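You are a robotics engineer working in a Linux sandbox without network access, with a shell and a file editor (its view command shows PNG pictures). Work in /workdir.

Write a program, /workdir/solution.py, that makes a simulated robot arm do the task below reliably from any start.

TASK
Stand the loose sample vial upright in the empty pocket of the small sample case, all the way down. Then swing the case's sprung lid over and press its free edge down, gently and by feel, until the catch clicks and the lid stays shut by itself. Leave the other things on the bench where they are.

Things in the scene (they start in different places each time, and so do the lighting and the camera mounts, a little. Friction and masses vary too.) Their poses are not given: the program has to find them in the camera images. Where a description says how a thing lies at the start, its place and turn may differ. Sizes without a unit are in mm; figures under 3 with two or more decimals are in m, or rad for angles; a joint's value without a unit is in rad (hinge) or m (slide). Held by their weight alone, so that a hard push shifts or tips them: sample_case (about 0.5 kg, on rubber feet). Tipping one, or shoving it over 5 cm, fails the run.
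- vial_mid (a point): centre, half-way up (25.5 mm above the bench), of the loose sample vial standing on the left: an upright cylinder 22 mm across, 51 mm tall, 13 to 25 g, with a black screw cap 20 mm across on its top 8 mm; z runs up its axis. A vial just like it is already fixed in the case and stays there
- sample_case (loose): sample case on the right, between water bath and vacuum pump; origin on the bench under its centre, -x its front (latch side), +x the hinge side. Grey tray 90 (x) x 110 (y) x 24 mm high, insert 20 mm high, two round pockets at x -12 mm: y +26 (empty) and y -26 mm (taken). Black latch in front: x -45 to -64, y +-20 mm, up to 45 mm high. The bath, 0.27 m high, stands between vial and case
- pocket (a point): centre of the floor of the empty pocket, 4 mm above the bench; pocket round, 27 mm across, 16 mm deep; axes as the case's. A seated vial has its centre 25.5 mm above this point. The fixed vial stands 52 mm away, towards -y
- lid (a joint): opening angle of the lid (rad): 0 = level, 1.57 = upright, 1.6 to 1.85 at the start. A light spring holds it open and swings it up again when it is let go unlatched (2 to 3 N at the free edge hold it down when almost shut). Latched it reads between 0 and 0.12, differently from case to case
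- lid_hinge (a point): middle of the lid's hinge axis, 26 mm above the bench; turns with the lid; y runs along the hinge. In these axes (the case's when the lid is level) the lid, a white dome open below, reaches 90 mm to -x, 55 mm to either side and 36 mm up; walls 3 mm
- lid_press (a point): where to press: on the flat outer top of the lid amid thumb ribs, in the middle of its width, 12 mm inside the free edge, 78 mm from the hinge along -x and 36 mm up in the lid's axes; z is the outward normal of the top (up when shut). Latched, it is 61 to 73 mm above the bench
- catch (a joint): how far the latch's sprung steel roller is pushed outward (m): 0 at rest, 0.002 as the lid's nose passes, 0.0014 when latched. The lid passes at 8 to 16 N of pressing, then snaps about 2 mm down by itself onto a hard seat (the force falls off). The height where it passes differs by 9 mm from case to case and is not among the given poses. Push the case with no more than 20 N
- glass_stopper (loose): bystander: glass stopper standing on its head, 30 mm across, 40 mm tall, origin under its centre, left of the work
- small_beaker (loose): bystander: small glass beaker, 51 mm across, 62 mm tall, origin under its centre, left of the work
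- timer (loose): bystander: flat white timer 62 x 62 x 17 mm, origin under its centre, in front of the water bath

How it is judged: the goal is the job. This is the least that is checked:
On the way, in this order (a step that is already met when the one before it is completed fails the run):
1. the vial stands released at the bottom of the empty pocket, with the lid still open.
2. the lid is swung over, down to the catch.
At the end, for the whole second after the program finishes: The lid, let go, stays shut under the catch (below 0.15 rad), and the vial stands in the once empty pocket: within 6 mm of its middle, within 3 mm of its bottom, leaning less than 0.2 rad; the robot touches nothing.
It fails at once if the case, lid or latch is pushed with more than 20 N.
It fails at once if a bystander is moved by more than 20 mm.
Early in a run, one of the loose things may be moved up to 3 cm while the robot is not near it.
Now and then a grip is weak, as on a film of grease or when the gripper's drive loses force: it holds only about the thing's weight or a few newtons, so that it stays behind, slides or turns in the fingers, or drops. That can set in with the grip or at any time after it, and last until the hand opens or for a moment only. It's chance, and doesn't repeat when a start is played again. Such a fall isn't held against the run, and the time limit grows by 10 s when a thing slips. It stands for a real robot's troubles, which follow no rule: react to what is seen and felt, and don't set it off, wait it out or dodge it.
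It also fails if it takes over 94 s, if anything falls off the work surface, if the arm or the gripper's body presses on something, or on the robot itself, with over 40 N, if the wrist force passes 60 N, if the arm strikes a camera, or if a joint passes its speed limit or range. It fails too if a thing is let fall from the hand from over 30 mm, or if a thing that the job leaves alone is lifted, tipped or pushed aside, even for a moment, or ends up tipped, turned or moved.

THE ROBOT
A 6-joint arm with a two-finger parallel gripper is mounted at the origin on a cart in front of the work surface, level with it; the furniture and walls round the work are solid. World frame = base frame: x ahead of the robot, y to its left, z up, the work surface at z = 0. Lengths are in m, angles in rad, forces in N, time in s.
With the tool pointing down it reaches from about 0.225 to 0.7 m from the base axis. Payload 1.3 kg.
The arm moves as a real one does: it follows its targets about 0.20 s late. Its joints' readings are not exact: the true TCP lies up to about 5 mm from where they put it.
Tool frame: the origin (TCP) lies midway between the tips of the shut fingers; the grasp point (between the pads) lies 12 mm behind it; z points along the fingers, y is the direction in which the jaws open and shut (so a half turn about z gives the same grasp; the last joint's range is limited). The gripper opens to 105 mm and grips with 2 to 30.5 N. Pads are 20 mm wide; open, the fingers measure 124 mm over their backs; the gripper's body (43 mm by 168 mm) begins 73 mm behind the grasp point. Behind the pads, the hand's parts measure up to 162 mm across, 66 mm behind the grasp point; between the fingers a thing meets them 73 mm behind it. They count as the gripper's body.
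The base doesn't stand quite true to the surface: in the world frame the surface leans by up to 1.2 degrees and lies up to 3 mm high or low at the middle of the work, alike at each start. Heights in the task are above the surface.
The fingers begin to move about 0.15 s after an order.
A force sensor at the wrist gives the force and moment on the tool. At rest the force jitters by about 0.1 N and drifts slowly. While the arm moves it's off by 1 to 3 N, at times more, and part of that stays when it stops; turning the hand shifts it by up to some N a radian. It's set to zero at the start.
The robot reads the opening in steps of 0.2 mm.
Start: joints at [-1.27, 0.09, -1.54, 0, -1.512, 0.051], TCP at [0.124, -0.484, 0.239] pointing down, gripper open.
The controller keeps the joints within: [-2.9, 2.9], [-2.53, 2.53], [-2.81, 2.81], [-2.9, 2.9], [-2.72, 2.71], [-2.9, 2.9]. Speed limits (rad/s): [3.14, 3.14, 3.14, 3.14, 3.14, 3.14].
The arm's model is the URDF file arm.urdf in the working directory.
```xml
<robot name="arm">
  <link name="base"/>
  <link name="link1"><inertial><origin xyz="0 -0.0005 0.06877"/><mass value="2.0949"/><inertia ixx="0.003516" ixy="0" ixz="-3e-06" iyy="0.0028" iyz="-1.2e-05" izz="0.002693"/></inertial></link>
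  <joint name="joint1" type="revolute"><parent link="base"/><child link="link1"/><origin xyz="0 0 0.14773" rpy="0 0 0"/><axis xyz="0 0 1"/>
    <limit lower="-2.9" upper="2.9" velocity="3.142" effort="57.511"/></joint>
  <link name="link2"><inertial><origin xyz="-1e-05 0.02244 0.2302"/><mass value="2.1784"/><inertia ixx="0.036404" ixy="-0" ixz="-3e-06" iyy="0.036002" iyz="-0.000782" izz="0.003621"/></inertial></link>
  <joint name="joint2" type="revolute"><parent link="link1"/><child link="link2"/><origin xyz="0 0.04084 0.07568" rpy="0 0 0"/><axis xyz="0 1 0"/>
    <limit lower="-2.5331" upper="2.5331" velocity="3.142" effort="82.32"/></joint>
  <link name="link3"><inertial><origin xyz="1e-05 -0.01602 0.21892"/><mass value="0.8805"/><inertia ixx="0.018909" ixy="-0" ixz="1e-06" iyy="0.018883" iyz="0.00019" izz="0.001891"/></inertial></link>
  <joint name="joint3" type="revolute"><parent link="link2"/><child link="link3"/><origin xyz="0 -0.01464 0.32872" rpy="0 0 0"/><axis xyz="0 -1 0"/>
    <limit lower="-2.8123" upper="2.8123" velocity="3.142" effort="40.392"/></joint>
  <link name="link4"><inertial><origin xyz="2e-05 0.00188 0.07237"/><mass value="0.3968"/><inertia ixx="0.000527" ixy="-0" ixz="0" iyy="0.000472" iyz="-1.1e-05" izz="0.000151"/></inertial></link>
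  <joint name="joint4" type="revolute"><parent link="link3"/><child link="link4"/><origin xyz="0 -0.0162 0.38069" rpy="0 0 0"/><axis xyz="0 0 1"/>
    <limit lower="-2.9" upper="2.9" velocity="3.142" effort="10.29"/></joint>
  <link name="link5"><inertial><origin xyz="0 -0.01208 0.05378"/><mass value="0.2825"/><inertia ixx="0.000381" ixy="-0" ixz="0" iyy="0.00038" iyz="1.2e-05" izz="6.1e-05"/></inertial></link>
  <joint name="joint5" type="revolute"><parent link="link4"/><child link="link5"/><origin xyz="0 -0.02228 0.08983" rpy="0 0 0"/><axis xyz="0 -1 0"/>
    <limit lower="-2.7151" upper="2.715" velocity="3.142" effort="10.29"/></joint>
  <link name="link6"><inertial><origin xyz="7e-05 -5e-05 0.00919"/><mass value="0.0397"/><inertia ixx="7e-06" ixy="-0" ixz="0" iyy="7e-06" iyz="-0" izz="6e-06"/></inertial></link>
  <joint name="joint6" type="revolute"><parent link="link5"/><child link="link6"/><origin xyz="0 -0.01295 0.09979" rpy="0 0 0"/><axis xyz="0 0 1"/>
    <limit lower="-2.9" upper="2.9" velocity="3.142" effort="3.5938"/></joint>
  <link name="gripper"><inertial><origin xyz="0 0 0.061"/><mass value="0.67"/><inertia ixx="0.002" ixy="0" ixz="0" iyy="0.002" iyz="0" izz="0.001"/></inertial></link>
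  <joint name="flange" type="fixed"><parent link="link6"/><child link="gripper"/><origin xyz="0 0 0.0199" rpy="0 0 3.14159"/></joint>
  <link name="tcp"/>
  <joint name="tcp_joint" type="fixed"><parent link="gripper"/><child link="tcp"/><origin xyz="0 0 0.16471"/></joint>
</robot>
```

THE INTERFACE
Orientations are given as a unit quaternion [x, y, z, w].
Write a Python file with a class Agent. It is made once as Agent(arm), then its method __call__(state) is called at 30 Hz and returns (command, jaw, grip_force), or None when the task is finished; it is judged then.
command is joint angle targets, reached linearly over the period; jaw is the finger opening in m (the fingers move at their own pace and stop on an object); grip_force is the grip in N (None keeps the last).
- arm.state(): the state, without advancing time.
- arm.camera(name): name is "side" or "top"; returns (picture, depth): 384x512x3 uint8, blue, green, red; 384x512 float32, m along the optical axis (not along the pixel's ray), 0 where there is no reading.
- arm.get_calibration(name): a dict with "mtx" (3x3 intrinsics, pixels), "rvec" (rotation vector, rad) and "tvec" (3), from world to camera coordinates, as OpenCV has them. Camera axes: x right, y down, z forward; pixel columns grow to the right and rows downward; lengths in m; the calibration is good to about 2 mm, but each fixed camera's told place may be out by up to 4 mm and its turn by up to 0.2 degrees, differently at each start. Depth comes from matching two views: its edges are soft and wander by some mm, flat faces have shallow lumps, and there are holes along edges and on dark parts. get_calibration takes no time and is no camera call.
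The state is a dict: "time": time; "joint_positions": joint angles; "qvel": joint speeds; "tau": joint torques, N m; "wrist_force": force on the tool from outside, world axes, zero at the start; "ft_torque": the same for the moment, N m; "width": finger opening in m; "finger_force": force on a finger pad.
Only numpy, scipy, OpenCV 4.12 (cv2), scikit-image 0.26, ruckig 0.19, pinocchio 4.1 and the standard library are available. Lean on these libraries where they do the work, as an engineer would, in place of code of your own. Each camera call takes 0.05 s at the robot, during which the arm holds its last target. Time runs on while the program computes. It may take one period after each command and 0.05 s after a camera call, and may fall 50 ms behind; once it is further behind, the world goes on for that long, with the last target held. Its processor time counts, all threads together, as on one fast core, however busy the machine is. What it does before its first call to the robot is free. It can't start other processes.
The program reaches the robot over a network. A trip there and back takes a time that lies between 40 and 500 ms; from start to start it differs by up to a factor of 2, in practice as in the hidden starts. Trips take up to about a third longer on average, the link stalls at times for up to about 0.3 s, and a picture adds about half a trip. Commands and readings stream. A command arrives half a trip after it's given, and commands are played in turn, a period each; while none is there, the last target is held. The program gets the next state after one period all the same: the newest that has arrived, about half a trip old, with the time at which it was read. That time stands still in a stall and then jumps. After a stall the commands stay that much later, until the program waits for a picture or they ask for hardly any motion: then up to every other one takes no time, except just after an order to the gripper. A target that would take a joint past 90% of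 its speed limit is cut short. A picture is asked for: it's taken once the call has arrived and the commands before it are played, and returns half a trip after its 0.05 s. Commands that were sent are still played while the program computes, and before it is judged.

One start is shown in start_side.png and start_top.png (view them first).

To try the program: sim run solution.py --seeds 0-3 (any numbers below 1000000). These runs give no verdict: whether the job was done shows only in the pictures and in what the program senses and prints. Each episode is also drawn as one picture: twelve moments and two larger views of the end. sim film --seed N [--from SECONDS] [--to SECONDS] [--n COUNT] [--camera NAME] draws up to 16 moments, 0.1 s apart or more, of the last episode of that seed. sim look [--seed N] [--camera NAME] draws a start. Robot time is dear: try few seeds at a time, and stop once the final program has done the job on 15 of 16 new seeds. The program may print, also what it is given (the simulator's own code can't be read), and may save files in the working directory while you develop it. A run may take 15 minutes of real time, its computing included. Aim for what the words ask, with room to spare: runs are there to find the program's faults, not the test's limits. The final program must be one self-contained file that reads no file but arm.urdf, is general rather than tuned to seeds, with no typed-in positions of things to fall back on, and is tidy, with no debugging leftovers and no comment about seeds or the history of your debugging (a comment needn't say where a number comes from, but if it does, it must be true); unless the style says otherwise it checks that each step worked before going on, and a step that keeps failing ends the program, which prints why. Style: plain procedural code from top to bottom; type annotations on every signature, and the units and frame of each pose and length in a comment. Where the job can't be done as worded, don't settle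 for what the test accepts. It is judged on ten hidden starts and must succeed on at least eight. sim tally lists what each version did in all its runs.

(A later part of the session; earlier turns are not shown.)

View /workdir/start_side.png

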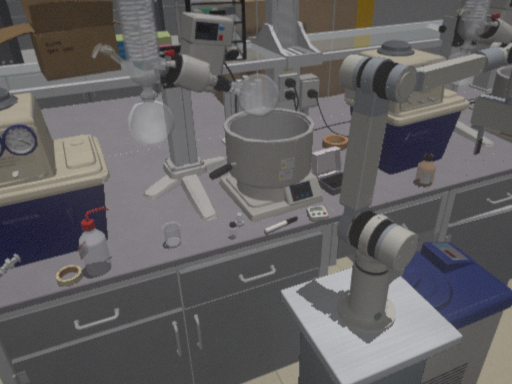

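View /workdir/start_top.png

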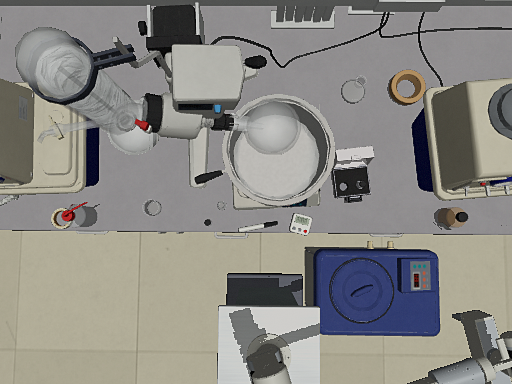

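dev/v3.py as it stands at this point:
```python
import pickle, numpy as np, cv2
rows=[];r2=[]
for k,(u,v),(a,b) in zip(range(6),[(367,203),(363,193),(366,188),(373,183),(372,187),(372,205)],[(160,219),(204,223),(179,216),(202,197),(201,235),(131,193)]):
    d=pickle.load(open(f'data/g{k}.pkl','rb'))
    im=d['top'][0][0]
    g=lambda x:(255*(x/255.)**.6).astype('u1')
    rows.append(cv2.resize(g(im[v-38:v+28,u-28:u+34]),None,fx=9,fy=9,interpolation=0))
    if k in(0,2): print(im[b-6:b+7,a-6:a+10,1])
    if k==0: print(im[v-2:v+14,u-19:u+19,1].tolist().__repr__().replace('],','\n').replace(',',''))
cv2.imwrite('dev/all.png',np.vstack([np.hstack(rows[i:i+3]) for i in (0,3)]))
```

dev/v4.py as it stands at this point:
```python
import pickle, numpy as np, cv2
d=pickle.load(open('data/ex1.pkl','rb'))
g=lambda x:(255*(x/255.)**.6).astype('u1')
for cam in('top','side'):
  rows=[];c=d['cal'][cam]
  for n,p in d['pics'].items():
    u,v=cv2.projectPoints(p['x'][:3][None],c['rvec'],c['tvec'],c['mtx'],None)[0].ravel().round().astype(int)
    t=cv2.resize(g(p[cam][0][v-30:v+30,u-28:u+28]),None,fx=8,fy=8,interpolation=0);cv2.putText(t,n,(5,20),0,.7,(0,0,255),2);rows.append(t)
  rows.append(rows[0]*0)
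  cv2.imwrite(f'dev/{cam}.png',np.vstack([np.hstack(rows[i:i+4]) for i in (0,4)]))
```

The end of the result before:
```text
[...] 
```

```bash
cd /workdir; cat > solution.py <<'E'
"""Stand the loose vial in the sample case's empty pocket, then shut the lid by feel.

Units are m, rad, N and s. Positions are in the world frame unless a comment says otherwise;
a "height" is measured from the bench. A hand pose is [x, y, z, heading, tilt]: the grasp point,
the turn about the vertical (0: the jaws open along world y) and the lean about the jaw axis
(0: pointing down; positive: pointing along the heading).
"""
from collections import deque
from dataclasses import dataclass, field
from typing import Any, Generator

import cv2
import numpy as np
import pinocchio as pin
from scipy import ndimage, optimize
from scipy.spatial.transform import Rotation

Array = np.ndarray
Steps = Generator[None, None, Any]  # yields once per control period

PERIOD = 1 / 30  # s
ATTEMPTS = 4

# Hand (m, tool frame).
TIP_AHEAD = 0.012  # from the grasp point to the finger tips
PAD_HALF_WIDTH, PAD_LENGTH, PAD_THICKNESS = 0.010, 0.045, 0.0025
FINGER_THICKNESS = 0.009  # with its pad
BODY_BEHIND, BODY_HALF_LENGTH, BODY_HALF_WIDTH = 0.066, 0.084, 0.0215
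WRIST_RADIUS = 0.05

# Vial (m, from its bottom).
VIAL_HEIGHT, VIAL_RADIUS, CAP_RADIUS, CAP_HEIGHT = 0.051, 0.011, 0.010, 0.008
GRASP_HEIGHT = 0.039  # keeps the finger tips above the tray when the vial is seated

# Case (m, case frame: origin on the bench under its centre, +x towards the hinge).
INSERT_HALF, INSERT_HEIGHT = np.array([0.042, 0.052]), 0.020
POCKET_XY, POCKET_RADIUS, POCKET_FLOOR = np.array([-0.012, 0.026]), 0.0135, 0.004
HINGE_X, HINGE_HEIGHT, LID_TOP = 0.045, 0.026, 0.036
LID_CONTACT = 0.082  # from the hinge along the lid's top to the fingers' leading edge

# Handling.
TILT = np.radians(30)  # lets the top camera see between the fingers
OPENING = 0.040  # m, round the vial
GRIP = 8.0  # N
HIGH_CARRY, LOW_CARRY = 0.076, 0.033  # m, height of the vial's bottom: over beaker, over tray
PRESS_LIMIT = 18.0  # N

MODEL = pin.buildModelFromUrdf("arm.urdf")
DATA = MODEL.createData()
TCP = MODEL.getFrameId("tcp")


class StepFailed(Exception):
    """A step's check did not pass; the message says why."""


@dataclass
class Robot:
    arm: Any
    state: dict
    joints: Array  # rad, commanded
    pose: Array  # commanded hand pose
    jaw: float = OPENING  # m, commanded
    grip: float = GRIP  # N
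    holding: bool = False
    forces: deque = field(default_factory=lambda: deque(maxlen=8))  # N, latest upward wrist forces


@dataclass
class View:
    """One picture of the top camera."""
    matrix: Array  # px, intrinsics
    rotation: Array  # world to camera
    centre: Array  # m, camera position
    slope: Array  # of the bench: dz/dx, dz/dy
    middle: Array  # m, xy where the bench is taken to lie at z = 0
    edge: float  # m, x of the bench's front edge
    shade: Array  # per pixel: brightness as a share of the bench's
    points: Array  # m, per pixel: x, y, height; NaN without a reading


@dataclass
class Case:
    origin: Array  # m, xy
    yaw: float  # rad


# ---------------------------------------------------------------- geometry

def turn(angle: float) -> Array:
    """2 x 2 rotation by angle (rad)."""
    return np.array([[np.cos(angle), -np.sin(angle)], [np.sin(angle), np.cos(angle)]])


def hand_axes(pose: Array) -> Array:
    """Rotation from the tool frame to the world."""
    return Rotation.from_euler("ZYX", [pose[3], -pose[4], np.pi]).as_matrix()


def hand_pose(joints: Array) -> Array:
    """Hand pose for joint angles (rad)."""
    pin.framesForwardKinematics(MODEL, DATA, joints)
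    axes, tip = DATA.oMf[TCP].rotation, DATA.oMf[TCP].translation
    heading = np.arctan2(axes[0, 1], -axes[1, 1])
    return np.r_[tip - TIP_AHEAD * axes[:, 2], heading, np.arctan2(axes[2, 0], -axes[2, 2])]


def solve_joints(pose: Array, near: Array) -> Array:
    """Joint angles (rad) for a hand pose, close to the angles `near`."""
    axes = hand_axes(pose)
    tip = pose[:3] + TIP_AHEAD * axes[:, 2]
    joints = near.copy()
    for _ in range(30):
        jacobian = pin.computeFrameJacobian(MODEL, DATA, joints, TCP, pin.LOCAL_WORLD_ALIGNED)
        now = pin.updateFramePlacement(MODEL, DATA, TCP)
        error = np.r_[tip - now.translation, pin.log3(axes @ now.rotation.T)]
        if np.abs(error).max() < 1e-6:
            break
        joints += jacobian.T @ np.linalg.solve(jacobian @ jacobian.T + 1e-5 * np.eye(6), error)
    if np.abs(error).max() > 1e-3 or (np.abs(joints) > MODEL.upperPositionLimit - 0.04).any():
        raise StepFailed(f"hand pose {pose.round(3)} is out of reach")
    return joints


def case_xy(case: Case, local: Array) -> Array:
    """World xy (m) of points given as xy in the case frame."""
    return case.origin + np.asarray(local) @ turn(case.yaw).T


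def above_bench(view: View, xy: Array, height: float) -> Array:
    """World points (m) at a height over the bench."""
    return np.concatenate([xy, ((xy - view.middle) @ view.slope + height)[..., None]], axis=-1)


def to_pixels(view: View, points: Array) -> Array:
    """Column and row (px) of world points (m)."""
    seen = (points - view.centre) @ (view.matrix @ view.rotation).T
    return seen[..., :2] / seen[..., 2:]


def from_pixel(view: View, pixel: Array, height: float) -> Array:
    """World xy (m) where the ray through a pixel (column, row) is at a height over the bench."""
    ray = view.rotation.T @ np.linalg.solve(view.matrix, np.r_[pixel, 1.0])
    drop = above_bench(view, view.centre[:2], height)[2] - view.centre[2]
    return view.centre[:2] + ray[:2] * drop / (ray[2] - ray[:2] @ view.slope)


def grid(half_x: float, half_y: float, step: float) -> Array:
    """xy offsets (m) that fill a rectangle."""
    xs, ys = (np.linspace(-half, half, round(2 * half / step) + 1) for half in (half_x, half_y))
    return np.stack(np.meshgrid(xs, ys), axis=-1).reshape(-1, 2)


# ---------------------------------------------------------------- vision

def look(robot: Robot, survey: View | None = None) -> View:
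    """Take a picture from above. The bench's plane and edge are fitted, or taken from `survey`."""
    picture, depth = robot.arm.camera("top")
    calibration = robot.arm.get_calibration("top")
    matrix, rotation = calibration["mtx"], cv2.Rodrigues(calibration["rvec"])[0]
    centre = -rotation.T @ np.ravel(calibration["tvec"])
    rows, columns = np.indices(depth.shape)
    rays = np.dstack([columns, rows, np.ones_like(rows)]) @ (np.linalg.inv(matrix).T @ rotation)
    points = centre + rays * np.where(depth > 0, depth, np.nan)[..., None]
    x, y, z = np.moveaxis(points, -1, 0)
    level = (np.abs(z) < 0.025) & (x > 0.25) & (x < 0.8) & (np.abs(y) < 0.5)
    bench = points[level][::7]
    if survey is None:
        edge = float(np.percentile(bench[:, 0], 0.3))
        middle = np.array([edge + 0.08, 0.0])
        terms = np.c_[bench[:, :2] - middle, np.ones(len(bench))]
        slope = optimize.least_squares(lambda plane: terms @ plane - bench[:, 2], np.zeros(3),
                                       loss="cauchy", f_scale=0.003).x[:2]
    else:
        edge, middle, slope = survey.edge, survey.middle, survey.slope
    points[..., 2] -= (points[..., :2] - middle) @ slope
    points[..., 2] -= np.median(points[level, 2])  # the depth's bias
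    grey = cv2.cvtColor(picture, cv2.COLOR_BGR2GRAY).astype(np.float32)
    return View(matrix, rotation, centre, slope, middle, edge, grey / np.median(grey[level]), points)


def darkness(shade: Array) -> Array:
    """1 on black parts, 0 on the bench and in its shadows."""
    return np.clip((0.50 - shade) / 0.16, 0, 1)


def sample(view: View, image: Array, xy: Array, height: float) -> Array:
    """The image's values at points that lie at xy (m) and a height over the bench."""
    pixels = to_pixels(view, above_bench(view, xy, height))
    return ndimage.map_coordinates(image, [pixels[..., 1], pixels[..., 0]], order=1, mode="nearest")


def heights_round(view: View, xy: Array, height: float, inner: float, outer: float) -> Array:
    """Measured heights (m) in the picture's ring (radii in m) round the point at xy and height."""
    offsets = grid(outer, outer, 0.003)
    radii = np.linalg.norm(offsets, axis=1)
    heights = sample(view, view.points[..., 2], xy + offsets[(radii >= inner) & (radii <= outer)], height)
    return heights[np.isfinite(heights)]


def on_work_area(view: View, xy: Array) -> Array:
    """Whether xy (m) lies over the bench and within the arm's reach."""
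    return (xy[..., 0] > view.edge - 0.005) & (np.linalg.norm(xy, axis=-1) < 0.7)


def find_standing_vial(view: View, case: Case) -> Array | None:
    """xy (m) of the loose vial: a black disc of the cap's size, raised above the free bench."""
    dark = darkness(view.shade)
    count, labels, stats, centres = cv2.connectedComponentsWithStats((dark > 0.5).astype(np.uint8))
    disc = np.pi * (CAP_RADIUS * view.matrix[0, 0] / (view.centre[2] - VIAL_HEIGHT)) ** 2  # px^2
    found = []
    for label in range(1, count):
        _, _, width, length, area = stats[label]
        if not (0.6 < area / disc < 1.5 and min(width, length) >= 5 and width * length < 2.3 * disc):
            continue
        xy = from_pixel(view, centres[label], VIAL_HEIGHT)
        if not on_work_area(view, xy) or np.linalg.norm(xy - case.origin) < 0.075:
            continue
        top = heights_round(view, xy, VIAL_HEIGHT, 0, 0.012)
        around = heights_round(view, xy, VIAL_HEIGHT, 0.022, 0.032)
        if len(top) and len(around) and 0.024 < top.max() < 0.07 and np.median(around) < 0.012:
            weights = dark * ndimage.binary_dilation(labels == label)
            pixel = np.array(ndimage.center_of_mass(weights))[::-1]
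            found.append((abs(area / disc - 1), from_pixel(view, pixel, VIAL_HEIGHT)))
    return min(found, key=lambda item: item[0])[1] if found else None


def find_case(view: View) -> Case:
    """Fit the black insert's rectangle, and centre on the light floor of its empty pocket."""
    dark = darkness(view.shade)
    offsets = grid(*(INSERT_HALF + 0.006), 0.002)
    outside = (np.abs(offsets) - INSERT_HALF).max(axis=1)
    in_pocket = np.linalg.norm(offsets - POCKET_XY, axis=1) < 0.009
    weights = np.select([in_pocket, np.abs(outside + 0.004) < 0.0035, np.abs(outside - 0.002) < 0.0015],
                        [-1.0, 1.0, -2.0])
    offsets, weights = offsets[weights != 0], weights[weights != 0] / (weights > 0).sum()

    def misfit(place: Array) -> float:  # x, y (m), yaw (rad)
        return 1 - float(weights @ sample(view, dark, case_xy(Case(place[:2], place[2]), offsets), INSERT_HEIGHT))

    low = (np.abs(view.points[..., 2] - INSERT_HEIGHT) < 0.015) & on_work_area(view, view.points[..., :2])
    row, column = np.unravel_index(np.argmax(cv2.blur(dark, (27, 27)) * low), dark.shape)
    rough = from_pixel(view, np.array([column, row]), INSERT_HEIGHT)
    start = min((np.r_[rough + shift, yaw] for shift in grid(0.012, 0.012, 0.004)
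                 for yaw in np.linspace(-0.6, 0.6, 9)), key=misfit)
    simplex = np.vstack([start, start + np.diag([0.003, 0.003, 0.06])])
    fit = optimize.minimize(misfit, start, method="Nelder-Mead",
                            options={"initial_simplex": simplex, "xatol": 2e-4, "fatol": 1e-3})
    if fit.fun > 0.55:
        raise StepFailed("the open case is not to be seen")
    case = Case(fit.x[:2], fit.x[2])

    # The floor is seen through the pocket's mouth, so the light patch centres half-way down.
    halfway = (POCKET_FLOOR + INSERT_HEIGHT) / 2
    offsets = grid(0.017, 0.017, 0.001)
    patch = case_xy(case, POCKET_XY + offsets[np.linalg.norm(offsets, axis=1) < 0.017])
    shade = sample(view, view.shade, patch, halfway)
    black, light = np.percentile(shade, [15, 85])
    pocket = np.average(patch, axis=0, weights=np.clip((shade - black) / (light - black), 0.25, 0.75) - 0.25)
    return Case(pocket - turn(case.yaw) @ POCKET_XY, case.yaw)


def find_hand(view: View, pose: Array, width: float, with_vial: bool) -> tuple[Array, Array]:
    """Match a drawing of the black pads, and of the held vial's cap, to the picture.

    Returns how far from the pose's grasp point (world xy, m) the camera sees the grasp point
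    and the vial's axis.
    """
    zoom, half, search = 6, 13, 5  # the drawing's magnification; its half size and its play in px
    axes = hand_axes(pose)
    ahead = turn(pose[3])[:, 0]
    pixel = to_pixels(view, pose[:3])
    span = half + search
    patch = cv2.warpAffine(view.shade, np.c_[np.eye(2) / zoom, pixel - span], (2 * span * zoom,) * 2,
                           flags=cv2.INTER_LINEAR | cv2.WARP_INVERSE_MAP)
    near = np.sign((view.centre - pose[:3]) @ axes[:, 1])  # the finger on the camera's side

    def slab(side: float, inner: float, outer: float) -> Array:  # corners of a layer of a finger
        return pose[:3] + np.array([[x, side * (width / 2 + y), z] for x in (-PAD_HALF_WIDTH, PAD_HALF_WIDTH)
                                    for y in (inner, outer) for z in (TIP_AHEAD, TIP_AHEAD - PAD_LENGTH)]) @ axes.T

    ring = [turn(angle)[:, 0] * CAP_RADIUS for angle in np.linspace(0, 2 * np.pi, 24)]
    cap = pose[:3] + np.array([[*xy, VIAL_HEIGHT - GRASP_HEIGHT - down] for xy in ring for down in (0, CAP_HEIGHT)])
    matches = []
    for cap_ahead in np.arange(-0.009, 0.0091, 0.00075) if with_vial else [0.0]:
        solids = [(slab(-near, 0, PAD_THICKNESS), 0.15), (slab(near, 0, PAD_THICKNESS), 0.15),
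                  (slab(near, PAD_THICKNESS, FINGER_THICKNESS), 1.0)]  # corners and shade, far to near
        if with_vial:
            solids.insert(1, (cap + np.r_[cap_ahead * ahead, 0], 0.28))
        drawing = np.full((2 * half * zoom,) * 2, 0.8, np.float32)
        for corners, shade in solids:
            outline = (to_pixels(view, corners) - pixel + half) * zoom
            cv2.fillConvexPoly(drawing, cv2.convexHull(np.rint(outline * 16).astype(np.int32)), shade, shift=4)
        drawing = darkness(cv2.GaussianBlur(drawing, (0, 0), 0.35 * zoom))
        score, _, place = cv2.minMaxLoc(cv2.matchTemplate(darkness(patch), drawing, cv2.TM_SQDIFF))[:3]
        black = float((drawing ** 2).sum())
        matches.append((score, black, cap_ahead, np.array(place) / zoom - search))
    _, _, cap_ahead, shift = min(matches, key=lambda match: match[0])
    height = pose[2] - above_bench(view, pose[:2], 0.0)[2]
    offset = from_pixel(view, pixel + shift, height) - pose[:2]
    print('hand', (offset * 1e3).round(1), round(cap_ahead * 1e3, 1), min(m[0] / m[1] for m in matches))
    return offset, offset + cap_ahead * ahead


def obstacles(view: View, but: Array, radius: float) -> Array:
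    """x, y, height (m) of what stands on the bench, less the thing within radius of xy `but`."""
    raised = ndimage.binary_opening(view.points[..., 2] > 0.011, np.ones((2, 2)))
    points = view.points[raised]
    return points[(points[:, 0] > view.edge) & (points[:, 0] < 0.85)
                  & (np.linalg.norm(points[:, :2] - but, axis=1) > radius)]


def clearance(things: Array, pose: Array, width: float) -> float:
    """Sideways gap (m) between the hand, as a set of balls, and the things (x, y, height)."""
    finger = (width + FINGER_THICKNESS) / 2
    balls = [(x, y, z, 0.006) for x in (-0.005, 0.005) for y in (-finger, finger) for z in (0.007, -0.015)]
    balls += [(0, y, -BODY_BEHIND - z, BODY_HALF_WIDTH + 0.004) for z in (0.022, 0.06)
              for y in np.linspace(-1, 1, 7) * (BODY_HALF_LENGTH - 0.017)]
    balls += [(0, 0, -behind, WRIST_RADIUS) for behind in (0.18, 0.27)]
    balls = np.array(balls)  # m, tool frame from the grasp point: x, y, z, radius
    things = things[np.linalg.norm(things[:, :2] - pose[:2], axis=1) < 0.3]
    gap = 1.0
    for centre, radius in zip(pose[:3] + balls[:, :3] @ hand_axes(pose).T, balls[:, 3]):
        tall = things[things[:, 2] > centre[2] - radius - 0.04]  # depth reads glass too low
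        gap = min(gap, np.linalg.norm(tall[:, :2] - centre[:2], axis=1).min(initial=1.0) - radius)
    return gap


# ---------------------------------------------------------------- motion

def command(robot: Robot, pose: Array) -> Steps:
    """Command a hand pose for one period, and check that a held vial is still there."""
    robot.joints = solve_joints(pose, robot.joints)
    robot.pose = pose.copy()
    yield
    if robot.holding and robot.state["width"] < CAP_RADIUS:
        robot.holding = False
        raise StepFailed("the vial slipped out of the fingers")


def pause(robot: Robot, seconds: float) -> Steps:
    """Hold the commanded pose."""
    for _ in range(round(seconds / PERIOD)):
        yield from command(robot, robot.pose)


def settle(robot: Robot) -> Steps:
    """Wait until the readings show the arm at rest at its target."""
    for _ in range(round(2.0 / PERIOD)):
        yield from command(robot, robot.pose)
        if np.abs(robot.state["joint_positions"] - robot.joints).max() < 6e-4:
            return


def smooth_shares(seconds: float) -> Array:
    """Share of the way done at each period of a minimum-jerk move."""
    t = np.linspace(0, 1, int(np.ceil(seconds / PERIOD)) + 1)[1:]
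    return t ** 3 * (10 - 15 * t + 6 * t ** 2)


def move(robot: Robot, goal: Array, speed: float = 0.2) -> Steps:
    """Move in a straight line to a hand pose, at a mean speed (m/s) at most."""
    start = robot.pose
    distance, angle = np.linalg.norm(goal[:3] - start[:3]), np.abs(goal[3:] - start[3:]).max()
    for share in smooth_shares(max(distance / speed, 2.6 * np.sqrt(distance), angle / 0.9, 0.2)):
        yield from command(robot, start + share * (goal - start))


def raised(pose: Array, rise: float) -> Array:
    """The hand pose moved up by rise (m)."""
    return pose + np.array([0, 0, rise, 0, 0])


def set_jaw(robot: Robot, opening: float) -> Steps:
    """Open or shut the fingers to an opening (m) and wait until they are there or grip."""
    robot.jaw = opening
    for _ in range(round(1.5 / PERIOD)):
        yield from command(robot, robot.pose)
        if abs(robot.state["width"] - opening) < 0.002 or (opening == 0 and robot.state["finger_force"] > 0.5 * robot.grip):
            break
    yield from pause(robot, 0.15)


def resting_force(robot: Robot) -> Steps:
    """Come to rest and return the upward wrist force (N) there."""
    yield from settle(robot)
    yield from pause(robot, 0.2)
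    return float(np.mean(robot.forces))


def upward_force(robot: Robot) -> float:
    """The latest upward wrist force (N), rid of single spikes."""
    return float(np.median(list(robot.forces)[-3:]))


def feel_down(robot: Robot, lowest: float, speed: float, threshold: float) -> Steps:
    """Sink at speed (m/s) until the upward force reads threshold (N), but not below z = lowest (m).

    Returns the grasp point's z (m) at the touch and stays there, or returns None without one.
    """
    waited = 0.0
    while waited < 0.6:
        if upward_force(robot) > threshold:
            touch = hand_pose(robot.state["joint_positions"])[2]
            yield from command(robot, raised(robot.pose, touch - robot.pose[2]))
            return touch
        step = min(speed * PERIOD, robot.pose[2] - lowest)
        waited += PERIOD * (step < 1e-6)
        yield from command(robot, raised(robot.pose, -step))
    return None


# ---------------------------------------------------------------- the vial

def stand_back(robot: Robot, survey: View, y: float) -> Steps:
    """Bring the hand in front of the bench at y (m), out of the top camera's way."""
    yield from move(robot, np.array([survey.edge - 0.04, y, 0.17, 0.0, TILT]), 0.3)
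    yield from settle(robot)


def pick_vial(robot: Robot, survey: View, case: Case) -> Steps:
    """Grip the standing vial. Returns the obstacles (x, y, height in m) round it."""
    view = look(robot, survey)
    vial = find_standing_vial(view, case)
    if vial is None:
        raise StepFailed("no loose vial is to be seen standing on the bench")
    things = obstacles(view, vial, 0.022)
    grasps = [np.r_[above_bench(view, vial, GRASP_HEIGHT), heading, TILT] for heading in np.radians(range(-60, 61, 15))]
    grasp = max(grasps, key=lambda pose: min(clearance(things, pose, OPENING), 0.02) - 0.004 * abs(pose[3]))
    print('grasp', grasp.round(4), clearance(things, grasp, OPENING))

    # Just short of the vial, one picture shows the cap and the pads, whatever the camera's error.
    short = np.r_[-0.06 * hand_axes(grasp)[:, 2], 0, 0]
    yield from move(robot, grasp + short)
    yield from settle(robot)
    view = look(robot, survey)
    seen = find_standing_vial(view, case)
    if seen is not None and np.linalg.norm(seen - vial) > 0.008:
        raise StepFailed("the vial has moved")
    offset, _ = find_hand(view, robot.pose, robot.state["width"], with_vial=False)
    grasp[:2] = (vial if seen is None else seen) - offset
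    print('seen', seen)
    yield from move(robot, grasp + 0.7 * short)
    yield from move(robot, grasp, 0.06)
    yield from settle(robot)
    yield from set_jaw(robot, 0.0)
    if abs(robot.state["width"] - 2 * VIAL_RADIUS) > 0.004:
        raise StepFailed(f"the fingers shut to {robot.state['width'] * 1000:.0f} mm, not on the vial")
    robot.holding = True
    return things


def carry_vial(robot: Robot, survey: View, case: Case, things: Array) -> Steps:
    """Carry the vial past the bath, over the bench, to a spot of light bench beside the case."""
    beside = case_xy(case, [-0.045, 0.105])
    low, high = sorted([robot.pose[1], beside[1]])
    tall = things[(things[:, 2] > 0.1) & (things[:, 1] > low - 0.03) & (things[:, 1] < high + 0.03)]
    lane = np.percentile(np.r_[tall[:, 0], 0.7], 0.2) - 0.033  # m, x
    beside[0] = np.clip(beside[0], survey.edge + 0.03, lane)
    height = GRASP_HEIGHT + HIGH_CARRY
    yield from move(robot, raised(robot.pose, HIGH_CARRY))
    if robot.pose[0] > lane or abs(robot.pose[3]) > 0.1:
        yield from move(robot, np.r_[above_bench(survey, np.array([min(robot.pose[0], lane), robot.pose[1]]), height), 0, TILT])
    yield from move(robot, np.r_[above_bench(survey, beside, height), 0, TILT], 0.22)
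    yield from move(robot, np.r_[above_bench(survey, beside, GRASP_HEIGHT + LOW_CARRY), case.yaw, TILT])
    yield from settle(robot)


def seat_vial(robot: Robot, survey: View) -> Steps:
    """Lower the vial to the pocket's floor and let go.

    Returns the case, shifted to where the arm's own readings put it.
    """
    view = look(robot, survey)
    case = find_case(view)
    hand_offset, vial_offset = find_hand(view, robot.pose, robot.state["width"], with_vial=True)
    pocket = case_xy(case, POCKET_XY) - vial_offset
    print('case', case)
    floor = above_bench(view, pocket, POCKET_FLOOR + GRASP_HEIGHT)[2]  # m, z of the grasp point
    rim = floor + INSERT_HEIGHT - POCKET_FLOOR
    tries = [np.zeros(2)] + [0.0035 * turn(angle)[:, 0] for angle in np.radians([90, 270, 0, 180])]
    for shift in tries:
        yield from move(robot, np.r_[pocket + shift, robot.pose[2:]])
        yield from move(robot, np.r_[pocket + shift, rim + 0.005, robot.pose[3:]])
        free = yield from resting_force(robot)
        touch = yield from feel_down(robot, floor - 0.008, 0.008, free + 1.8)
        print('touch', None if touch is None else touch - floor)
        if touch is None or touch < floor + 0.008:
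            break
        yield from move(robot, raised(robot.pose, 0.005))
    else:
        raise StepFailed("the vial does not go into the pocket")
    yield from settle(robot)
    robot.holding = False
    yield from set_jaw(robot, 0.034)
    yield from move(robot, robot.pose + np.r_[-0.05 * hand_axes(robot.pose)[:, 2], 0, 0], 0.08)
    return Case(case.origin - hand_offset, case.yaw)


# ---------------------------------------------------------------- the lid

def lid_pose(view: View, case: Case, angle: float, sideways: float, heading: float) -> Array:
    """Hand pose with the shut fingers' leading edge on the lid's top at an opening angle (rad).

    sideways (m) is along the hinge, from the middle of the lid.
    """
    x, height = np.array([HINGE_X, HINGE_HEIGHT]) + turn(-angle) @ [-LID_CONTACT, LID_TOP]
    xy = case_xy(case, [x + FINGER_THICKNESS, sideways])
    return np.r_[above_bench(view, xy, height + TIP_AHEAD), heading, 0.0]


def swing_lid(robot: Robot, survey: View, case: Case, things: Array) -> Steps:
    """Reach behind the open lid and lead it over, to just above the catch.

    Returns the upward wrist force (N) that is read without a touch.
    """
    behind, almost_shut = 2.05, 0.27  # rad, lid angles
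    square = case.yaw - np.pi / 2  # heading at which the hand's long side points at the hinge
    sideways, heading = max(
        ((sideways, square + skew) for sideways in (-0.025, -0.012, 0, 0.012, 0.025) for skew in (-0.3, -0.15, 0, 0.15, 0.3)),
        key=lambda way: min(clearance(things, lid_pose(survey, case, behind, *way), 0), 0.03)
        - 0.1 * abs(way[0]) - 0.01 * abs(way[1] - square))
    start = lid_pose(survey, case, behind, sideways, heading)
    print('lid', start.round(3), sideways, heading - square, clearance(things, start, 0))
    over = start[2] + 0.065  # m, z at which the tips pass over the open lid
    robot.jaw = 0.0
    yield from move(robot, np.r_[case_xy(case, [-0.1, 0]), over, heading, 0.0])
    yield from move(robot, np.r_[start[:2], over, start[3:]])
    yield from move(robot, start, 0.08)
    free = yield from resting_force(robot)
    for share in smooth_shares(3.2):
        yield from command(robot, lid_pose(survey, case, behind + share * (almost_shut - behind),
                                           sideways * (1 - share), heading))
    held = yield from resting_force(robot)
    print('free', free, 'held', held)
    return free


def press_lid(robot: Robot, survey: View, case: Case, free: float) -> Steps:
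    """Press the lid down until the force falls off as the catch clicks."""
    angle, peak = 0.27, 0.0
    while angle > -0.08:
        force = upward_force(robot) - free
        peak = max(peak, force)
        if peak > 6 and force < peak - 2.5:
            break
        if force > 16.5:
            break
        angle -= (0.004 if peak < 4.5 else 0.001) * PERIOD / LID_CONTACT
        yield from command(robot, lid_pose(survey, case, angle, 0.0, robot.pose[3]))
    print('press', angle, peak, force)
    yield from pause(robot, 0.6)
    yield from move(robot, raised(robot.pose, 0.08), 0.08)


def run(robot: Robot) -> Steps:
    """The whole job."""
    survey = look(robot)
    case = find_case(survey)
    vial = find_standing_vial(survey, case)
    print(survey.edge, survey.slope, case, vial)
    yield from move(robot, np.array([survey.edge - 0.05, -0.2, 0.2, -0.3, 0.2]), 0.3)
    yield from stand_back(robot, survey, vial[1])
    things = yield from pick_vial(robot, survey, case)
    yield from carry_vial(robot, survey, case, things)
    case = yield from seat_vial(robot, survey)
    things = things[(things[:, 2] > 0.15) | (np.linalg.norm(things[:, :2] - case_xy(case, [0.03, 0]), axis=1) > 0.11)]
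    free = yield from swing_lid(robot, survey, case, things)
    yield from press_lid(robot, survey, case, free)
    yield from stand_back(robot, survey, case.origin[1])
    look(robot, survey)


class Agent:
    def __init__(self, arm: Any) -> None:
        state = arm.state()
        joints = np.array(state["joint_positions"], dtype=float)
        self.robot = Robot(arm, state, joints, hand_pose(joints))
        self.steps = run(self.robot)

    def __call__(self, state: dict) -> tuple[Array, float, float] | None:
        robot = self.robot
        robot.state = state
        robot.forces.append(state["wrist_force"][2])
        try:
            next(self.steps)
        except StopIteration:
            return None
        except StepFailed as failure:
            print(f"Stopped: {failure}")
            return None
        return robot.joints, robot.jaw, robot.grip
E
cat > dev/off.py <<'E'
import sys,pickle,time;sys.path.insert(0,'.')
from solution import *
class A:
    def __init__(s,img,cal): s.i=img;s.c=cal
    def camera(s,n): return s.i
    def get_calibration(s,n): return s.c
def view(img,cal,sv=None): return look(Robot(A(img,cal),{},0,0),sv)
if __name__=='__main__':
  for k in range(6):
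    d=pickle.load(open(f'data/g{k}.pkl','rb'))
    for im in d['top'][:2]:
        t=time.time();v=view(im,d['top_cal']);t1=time.time();c=find_case(v);t2=time.time();p=find_standing_vial(v,c)
        print(k,round(v.edge,4),v.slope.round(4),c.origin.round(4),round(c.yaw,3),p if p is None else p.round(4),np.diff([t,t1,t2,time.time()]).round(3))
  d=pickle.load(open('data/ex1.pkl','rb'))
  for n,p in d['pics'].items():
    v=view(p['top'],d['cal']['top']);t=time.time();print(n,end=' ');find_hand(v,p['x'],p['st']['width'],p['st']['width']<.03);print(time.time()-t)
E
OMP_NUM_THREADS=1 python3 dev/off.py
```

```text
0 0.3882 [-0.0127  0.0042] [ 0.485  -0.3015] -0.073 [0.4435 0.3324] [0.054 0.078 0.006]
0 0.3886 [-0.0135  0.0033] [ 0.485  -0.3014] -0.073 [0.4435 0.3324] [0.03  0.074 0.006]
1 0.3861 [-0.0121  0.0017] [ 0.4979 -0.2983] 0.092 [0.4127 0.1912] [0.027 0.077 0.007]
1 0.3871 [-0.0105  0.0018] [ 0.4979 -0.2983] 0.092 [0.4126 0.1912] [0.027 0.072 0.006]
2 0.3894 [-0.0123  0.0061] [ 0.5155 -0.3172] -0.05 [0.4406 0.2677] [0.025 0.075 0.007]
2 0.3896 [-0.0133  0.0066] [ 0.5155 -0.3173] -0.05 [0.4406 0.2677] [0.024 0.073 0.006]
3 0.3837 [-0.015   0.0046] [ 0.5251 -0.3426] 0.201 [0.485  0.1852] [0.024 0.053 0.006]
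3 0.384 [-0.0164  0.0046] [ 0.5251 -0.3426] 0.201 [0.485  0.1852] [0.027 0.081 0.007]
4 0.3805 [-0.015   0.0034] [ 0.5295 -0.3401] -0.056 [0.4074 0.1901] [0.027 0.071 0.006]
4 0.3815 [-0.0117  0.0037] [ 0.5295 -0.34  ] -0.056 [0.4074 0.1901] [0.025 0.082 0.006]
5 0.3877 [-0.0137  0.0035] [ 0.4677 -0.3387] -0.009 [0.5234 0.4231] [0.036 0.072 0.005]
5 0.3881 [-0.0161  0.0035] [ 0.4677 -0.3387] -0.009 [0.5234 0.4232] [0.018 0.073 0.006]
hover hand [3.8 6.4] 0.0 0.7494914603348015
0.020169496536254883
around hand [  1.6 -15.2] 0.0 1.1714414897076266
0.003734111785888672
grip hand [3.5 6.2] -3.0 0.21174395311522987
0.06666970252990723
lift hand [3.8 5.8] -3.0 0.1969679482273128
0.06411886215209961
near hand [ 4.4 -2. ] -4.5 0.14325599688055984
0.0707237720489502
over hand [-14.8  -9.6] 9.0 2.6789249487891036
0.061365365982055664
over40 hand [-14.8   1.3] 9.0 2.8495516605797313
0.06247401237487793
```

```bash
cd /workdir; python3 - <<'E'
s=open('solution.py').read()
old=s[s.index("    def slab("):s.index("    ring = [")]
new='''    def box(half_x: float, ys: tuple, zs: tuple) -> Array:  # world corners of a box in the tool's axes
        return pose[:3] + np.array([[x, y, z] for x in (-half_x, half_x) for y in ys for z in zs]) @ axes.T

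    def layer(side: float, inner: float, outer: float) -> Array:  # of a finger, from its pad's face
        ys = (side * (width / 2 + inner), side * (width / 2 + outer))
        return box(PAD_HALF_WIDTH, ys, (TIP_AHEAD, TIP_AHEAD - PAD_LENGTH))

    body = box(BODY_HALF_WIDTH, (-BODY_HALF_LENGTH, BODY_HALF_LENGTH), (-BODY_BEHIND - 0.003, -0.12))
'''
s=s.replace(old,new).replace("slab(","layer(").replace("FINGER_THICKNESS), 1.0)]  # corners and shade, far to near","FINGER_THICKNESS), 1.0), (body, 1.0)]  # corners, shade: far to near")
open('solution.py','w').write(s)
E
cat > dev/ov.py <<'E'
import sys;sys.path.insert(0,'dev')
from off import *
import solution
def overlay(v,pose,width,wv):
    rec=[];mt=cv2.matchTemplate
    def spy(a,b,m):
        r=mt(a,b,m);s,_,pl,_=cv2.minMaxLoc(r);rec.append((s,pl,a,b));return r
    wa=cv2.warpAffine;P=[]
    def spy2(*a,**k): P.append(wa(*a,**k));return P[-1]
    cv2.matchTemplate=spy;cv2.warpAffine=spy2
    try: r=solution.find_hand(v,pose,width,wv)
    finally: cv2.matchTemplate=mt;cv2.warpAffine=wa
    s,pl,a,b=min(rec,key=lambda x:x[0]);m=np.zeros_like(a);m[pl[1]:pl[1]+b.shape[0],pl[0]:pl[0]+b.shape[1]]=b
    g=cv2.cvtColor(np.clip(P[0]**.7*190,0,255).astype('u1'),cv2.COLOR_GRAY2BGR)
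    o=np.vstack([g,(np.dstack([m,m,a])*255).astype('u1')])
    return cv2.resize(o,None,fx=2,fy=2,interpolation=0)
if __name__=='__main__':
  d=pickle.load(open('data/ex1.pkl','rb'));o=[]
  for n in('hover','grip','lift','near'):
    p=d['pics'][n];v=view(p['top'],d['cal']['top']);o.append(overlay(v,p['x'],p['st']['width'],n!='hover'))
  cv2.imwrite('dev/p.png',np.hstack(o))
E
python3 dev/ov.py
```

View /workdir/dev/p.png

```text
hand [0.9 6.8] 0.0 0.843936425134493
hand [1.5 6.6] -0.7 0.182471591351281
hand [2.8 5.8] -2.2 0.16145807357580141
hand [ 2.5 -2.5] -2.2 0.13576383909246761
```

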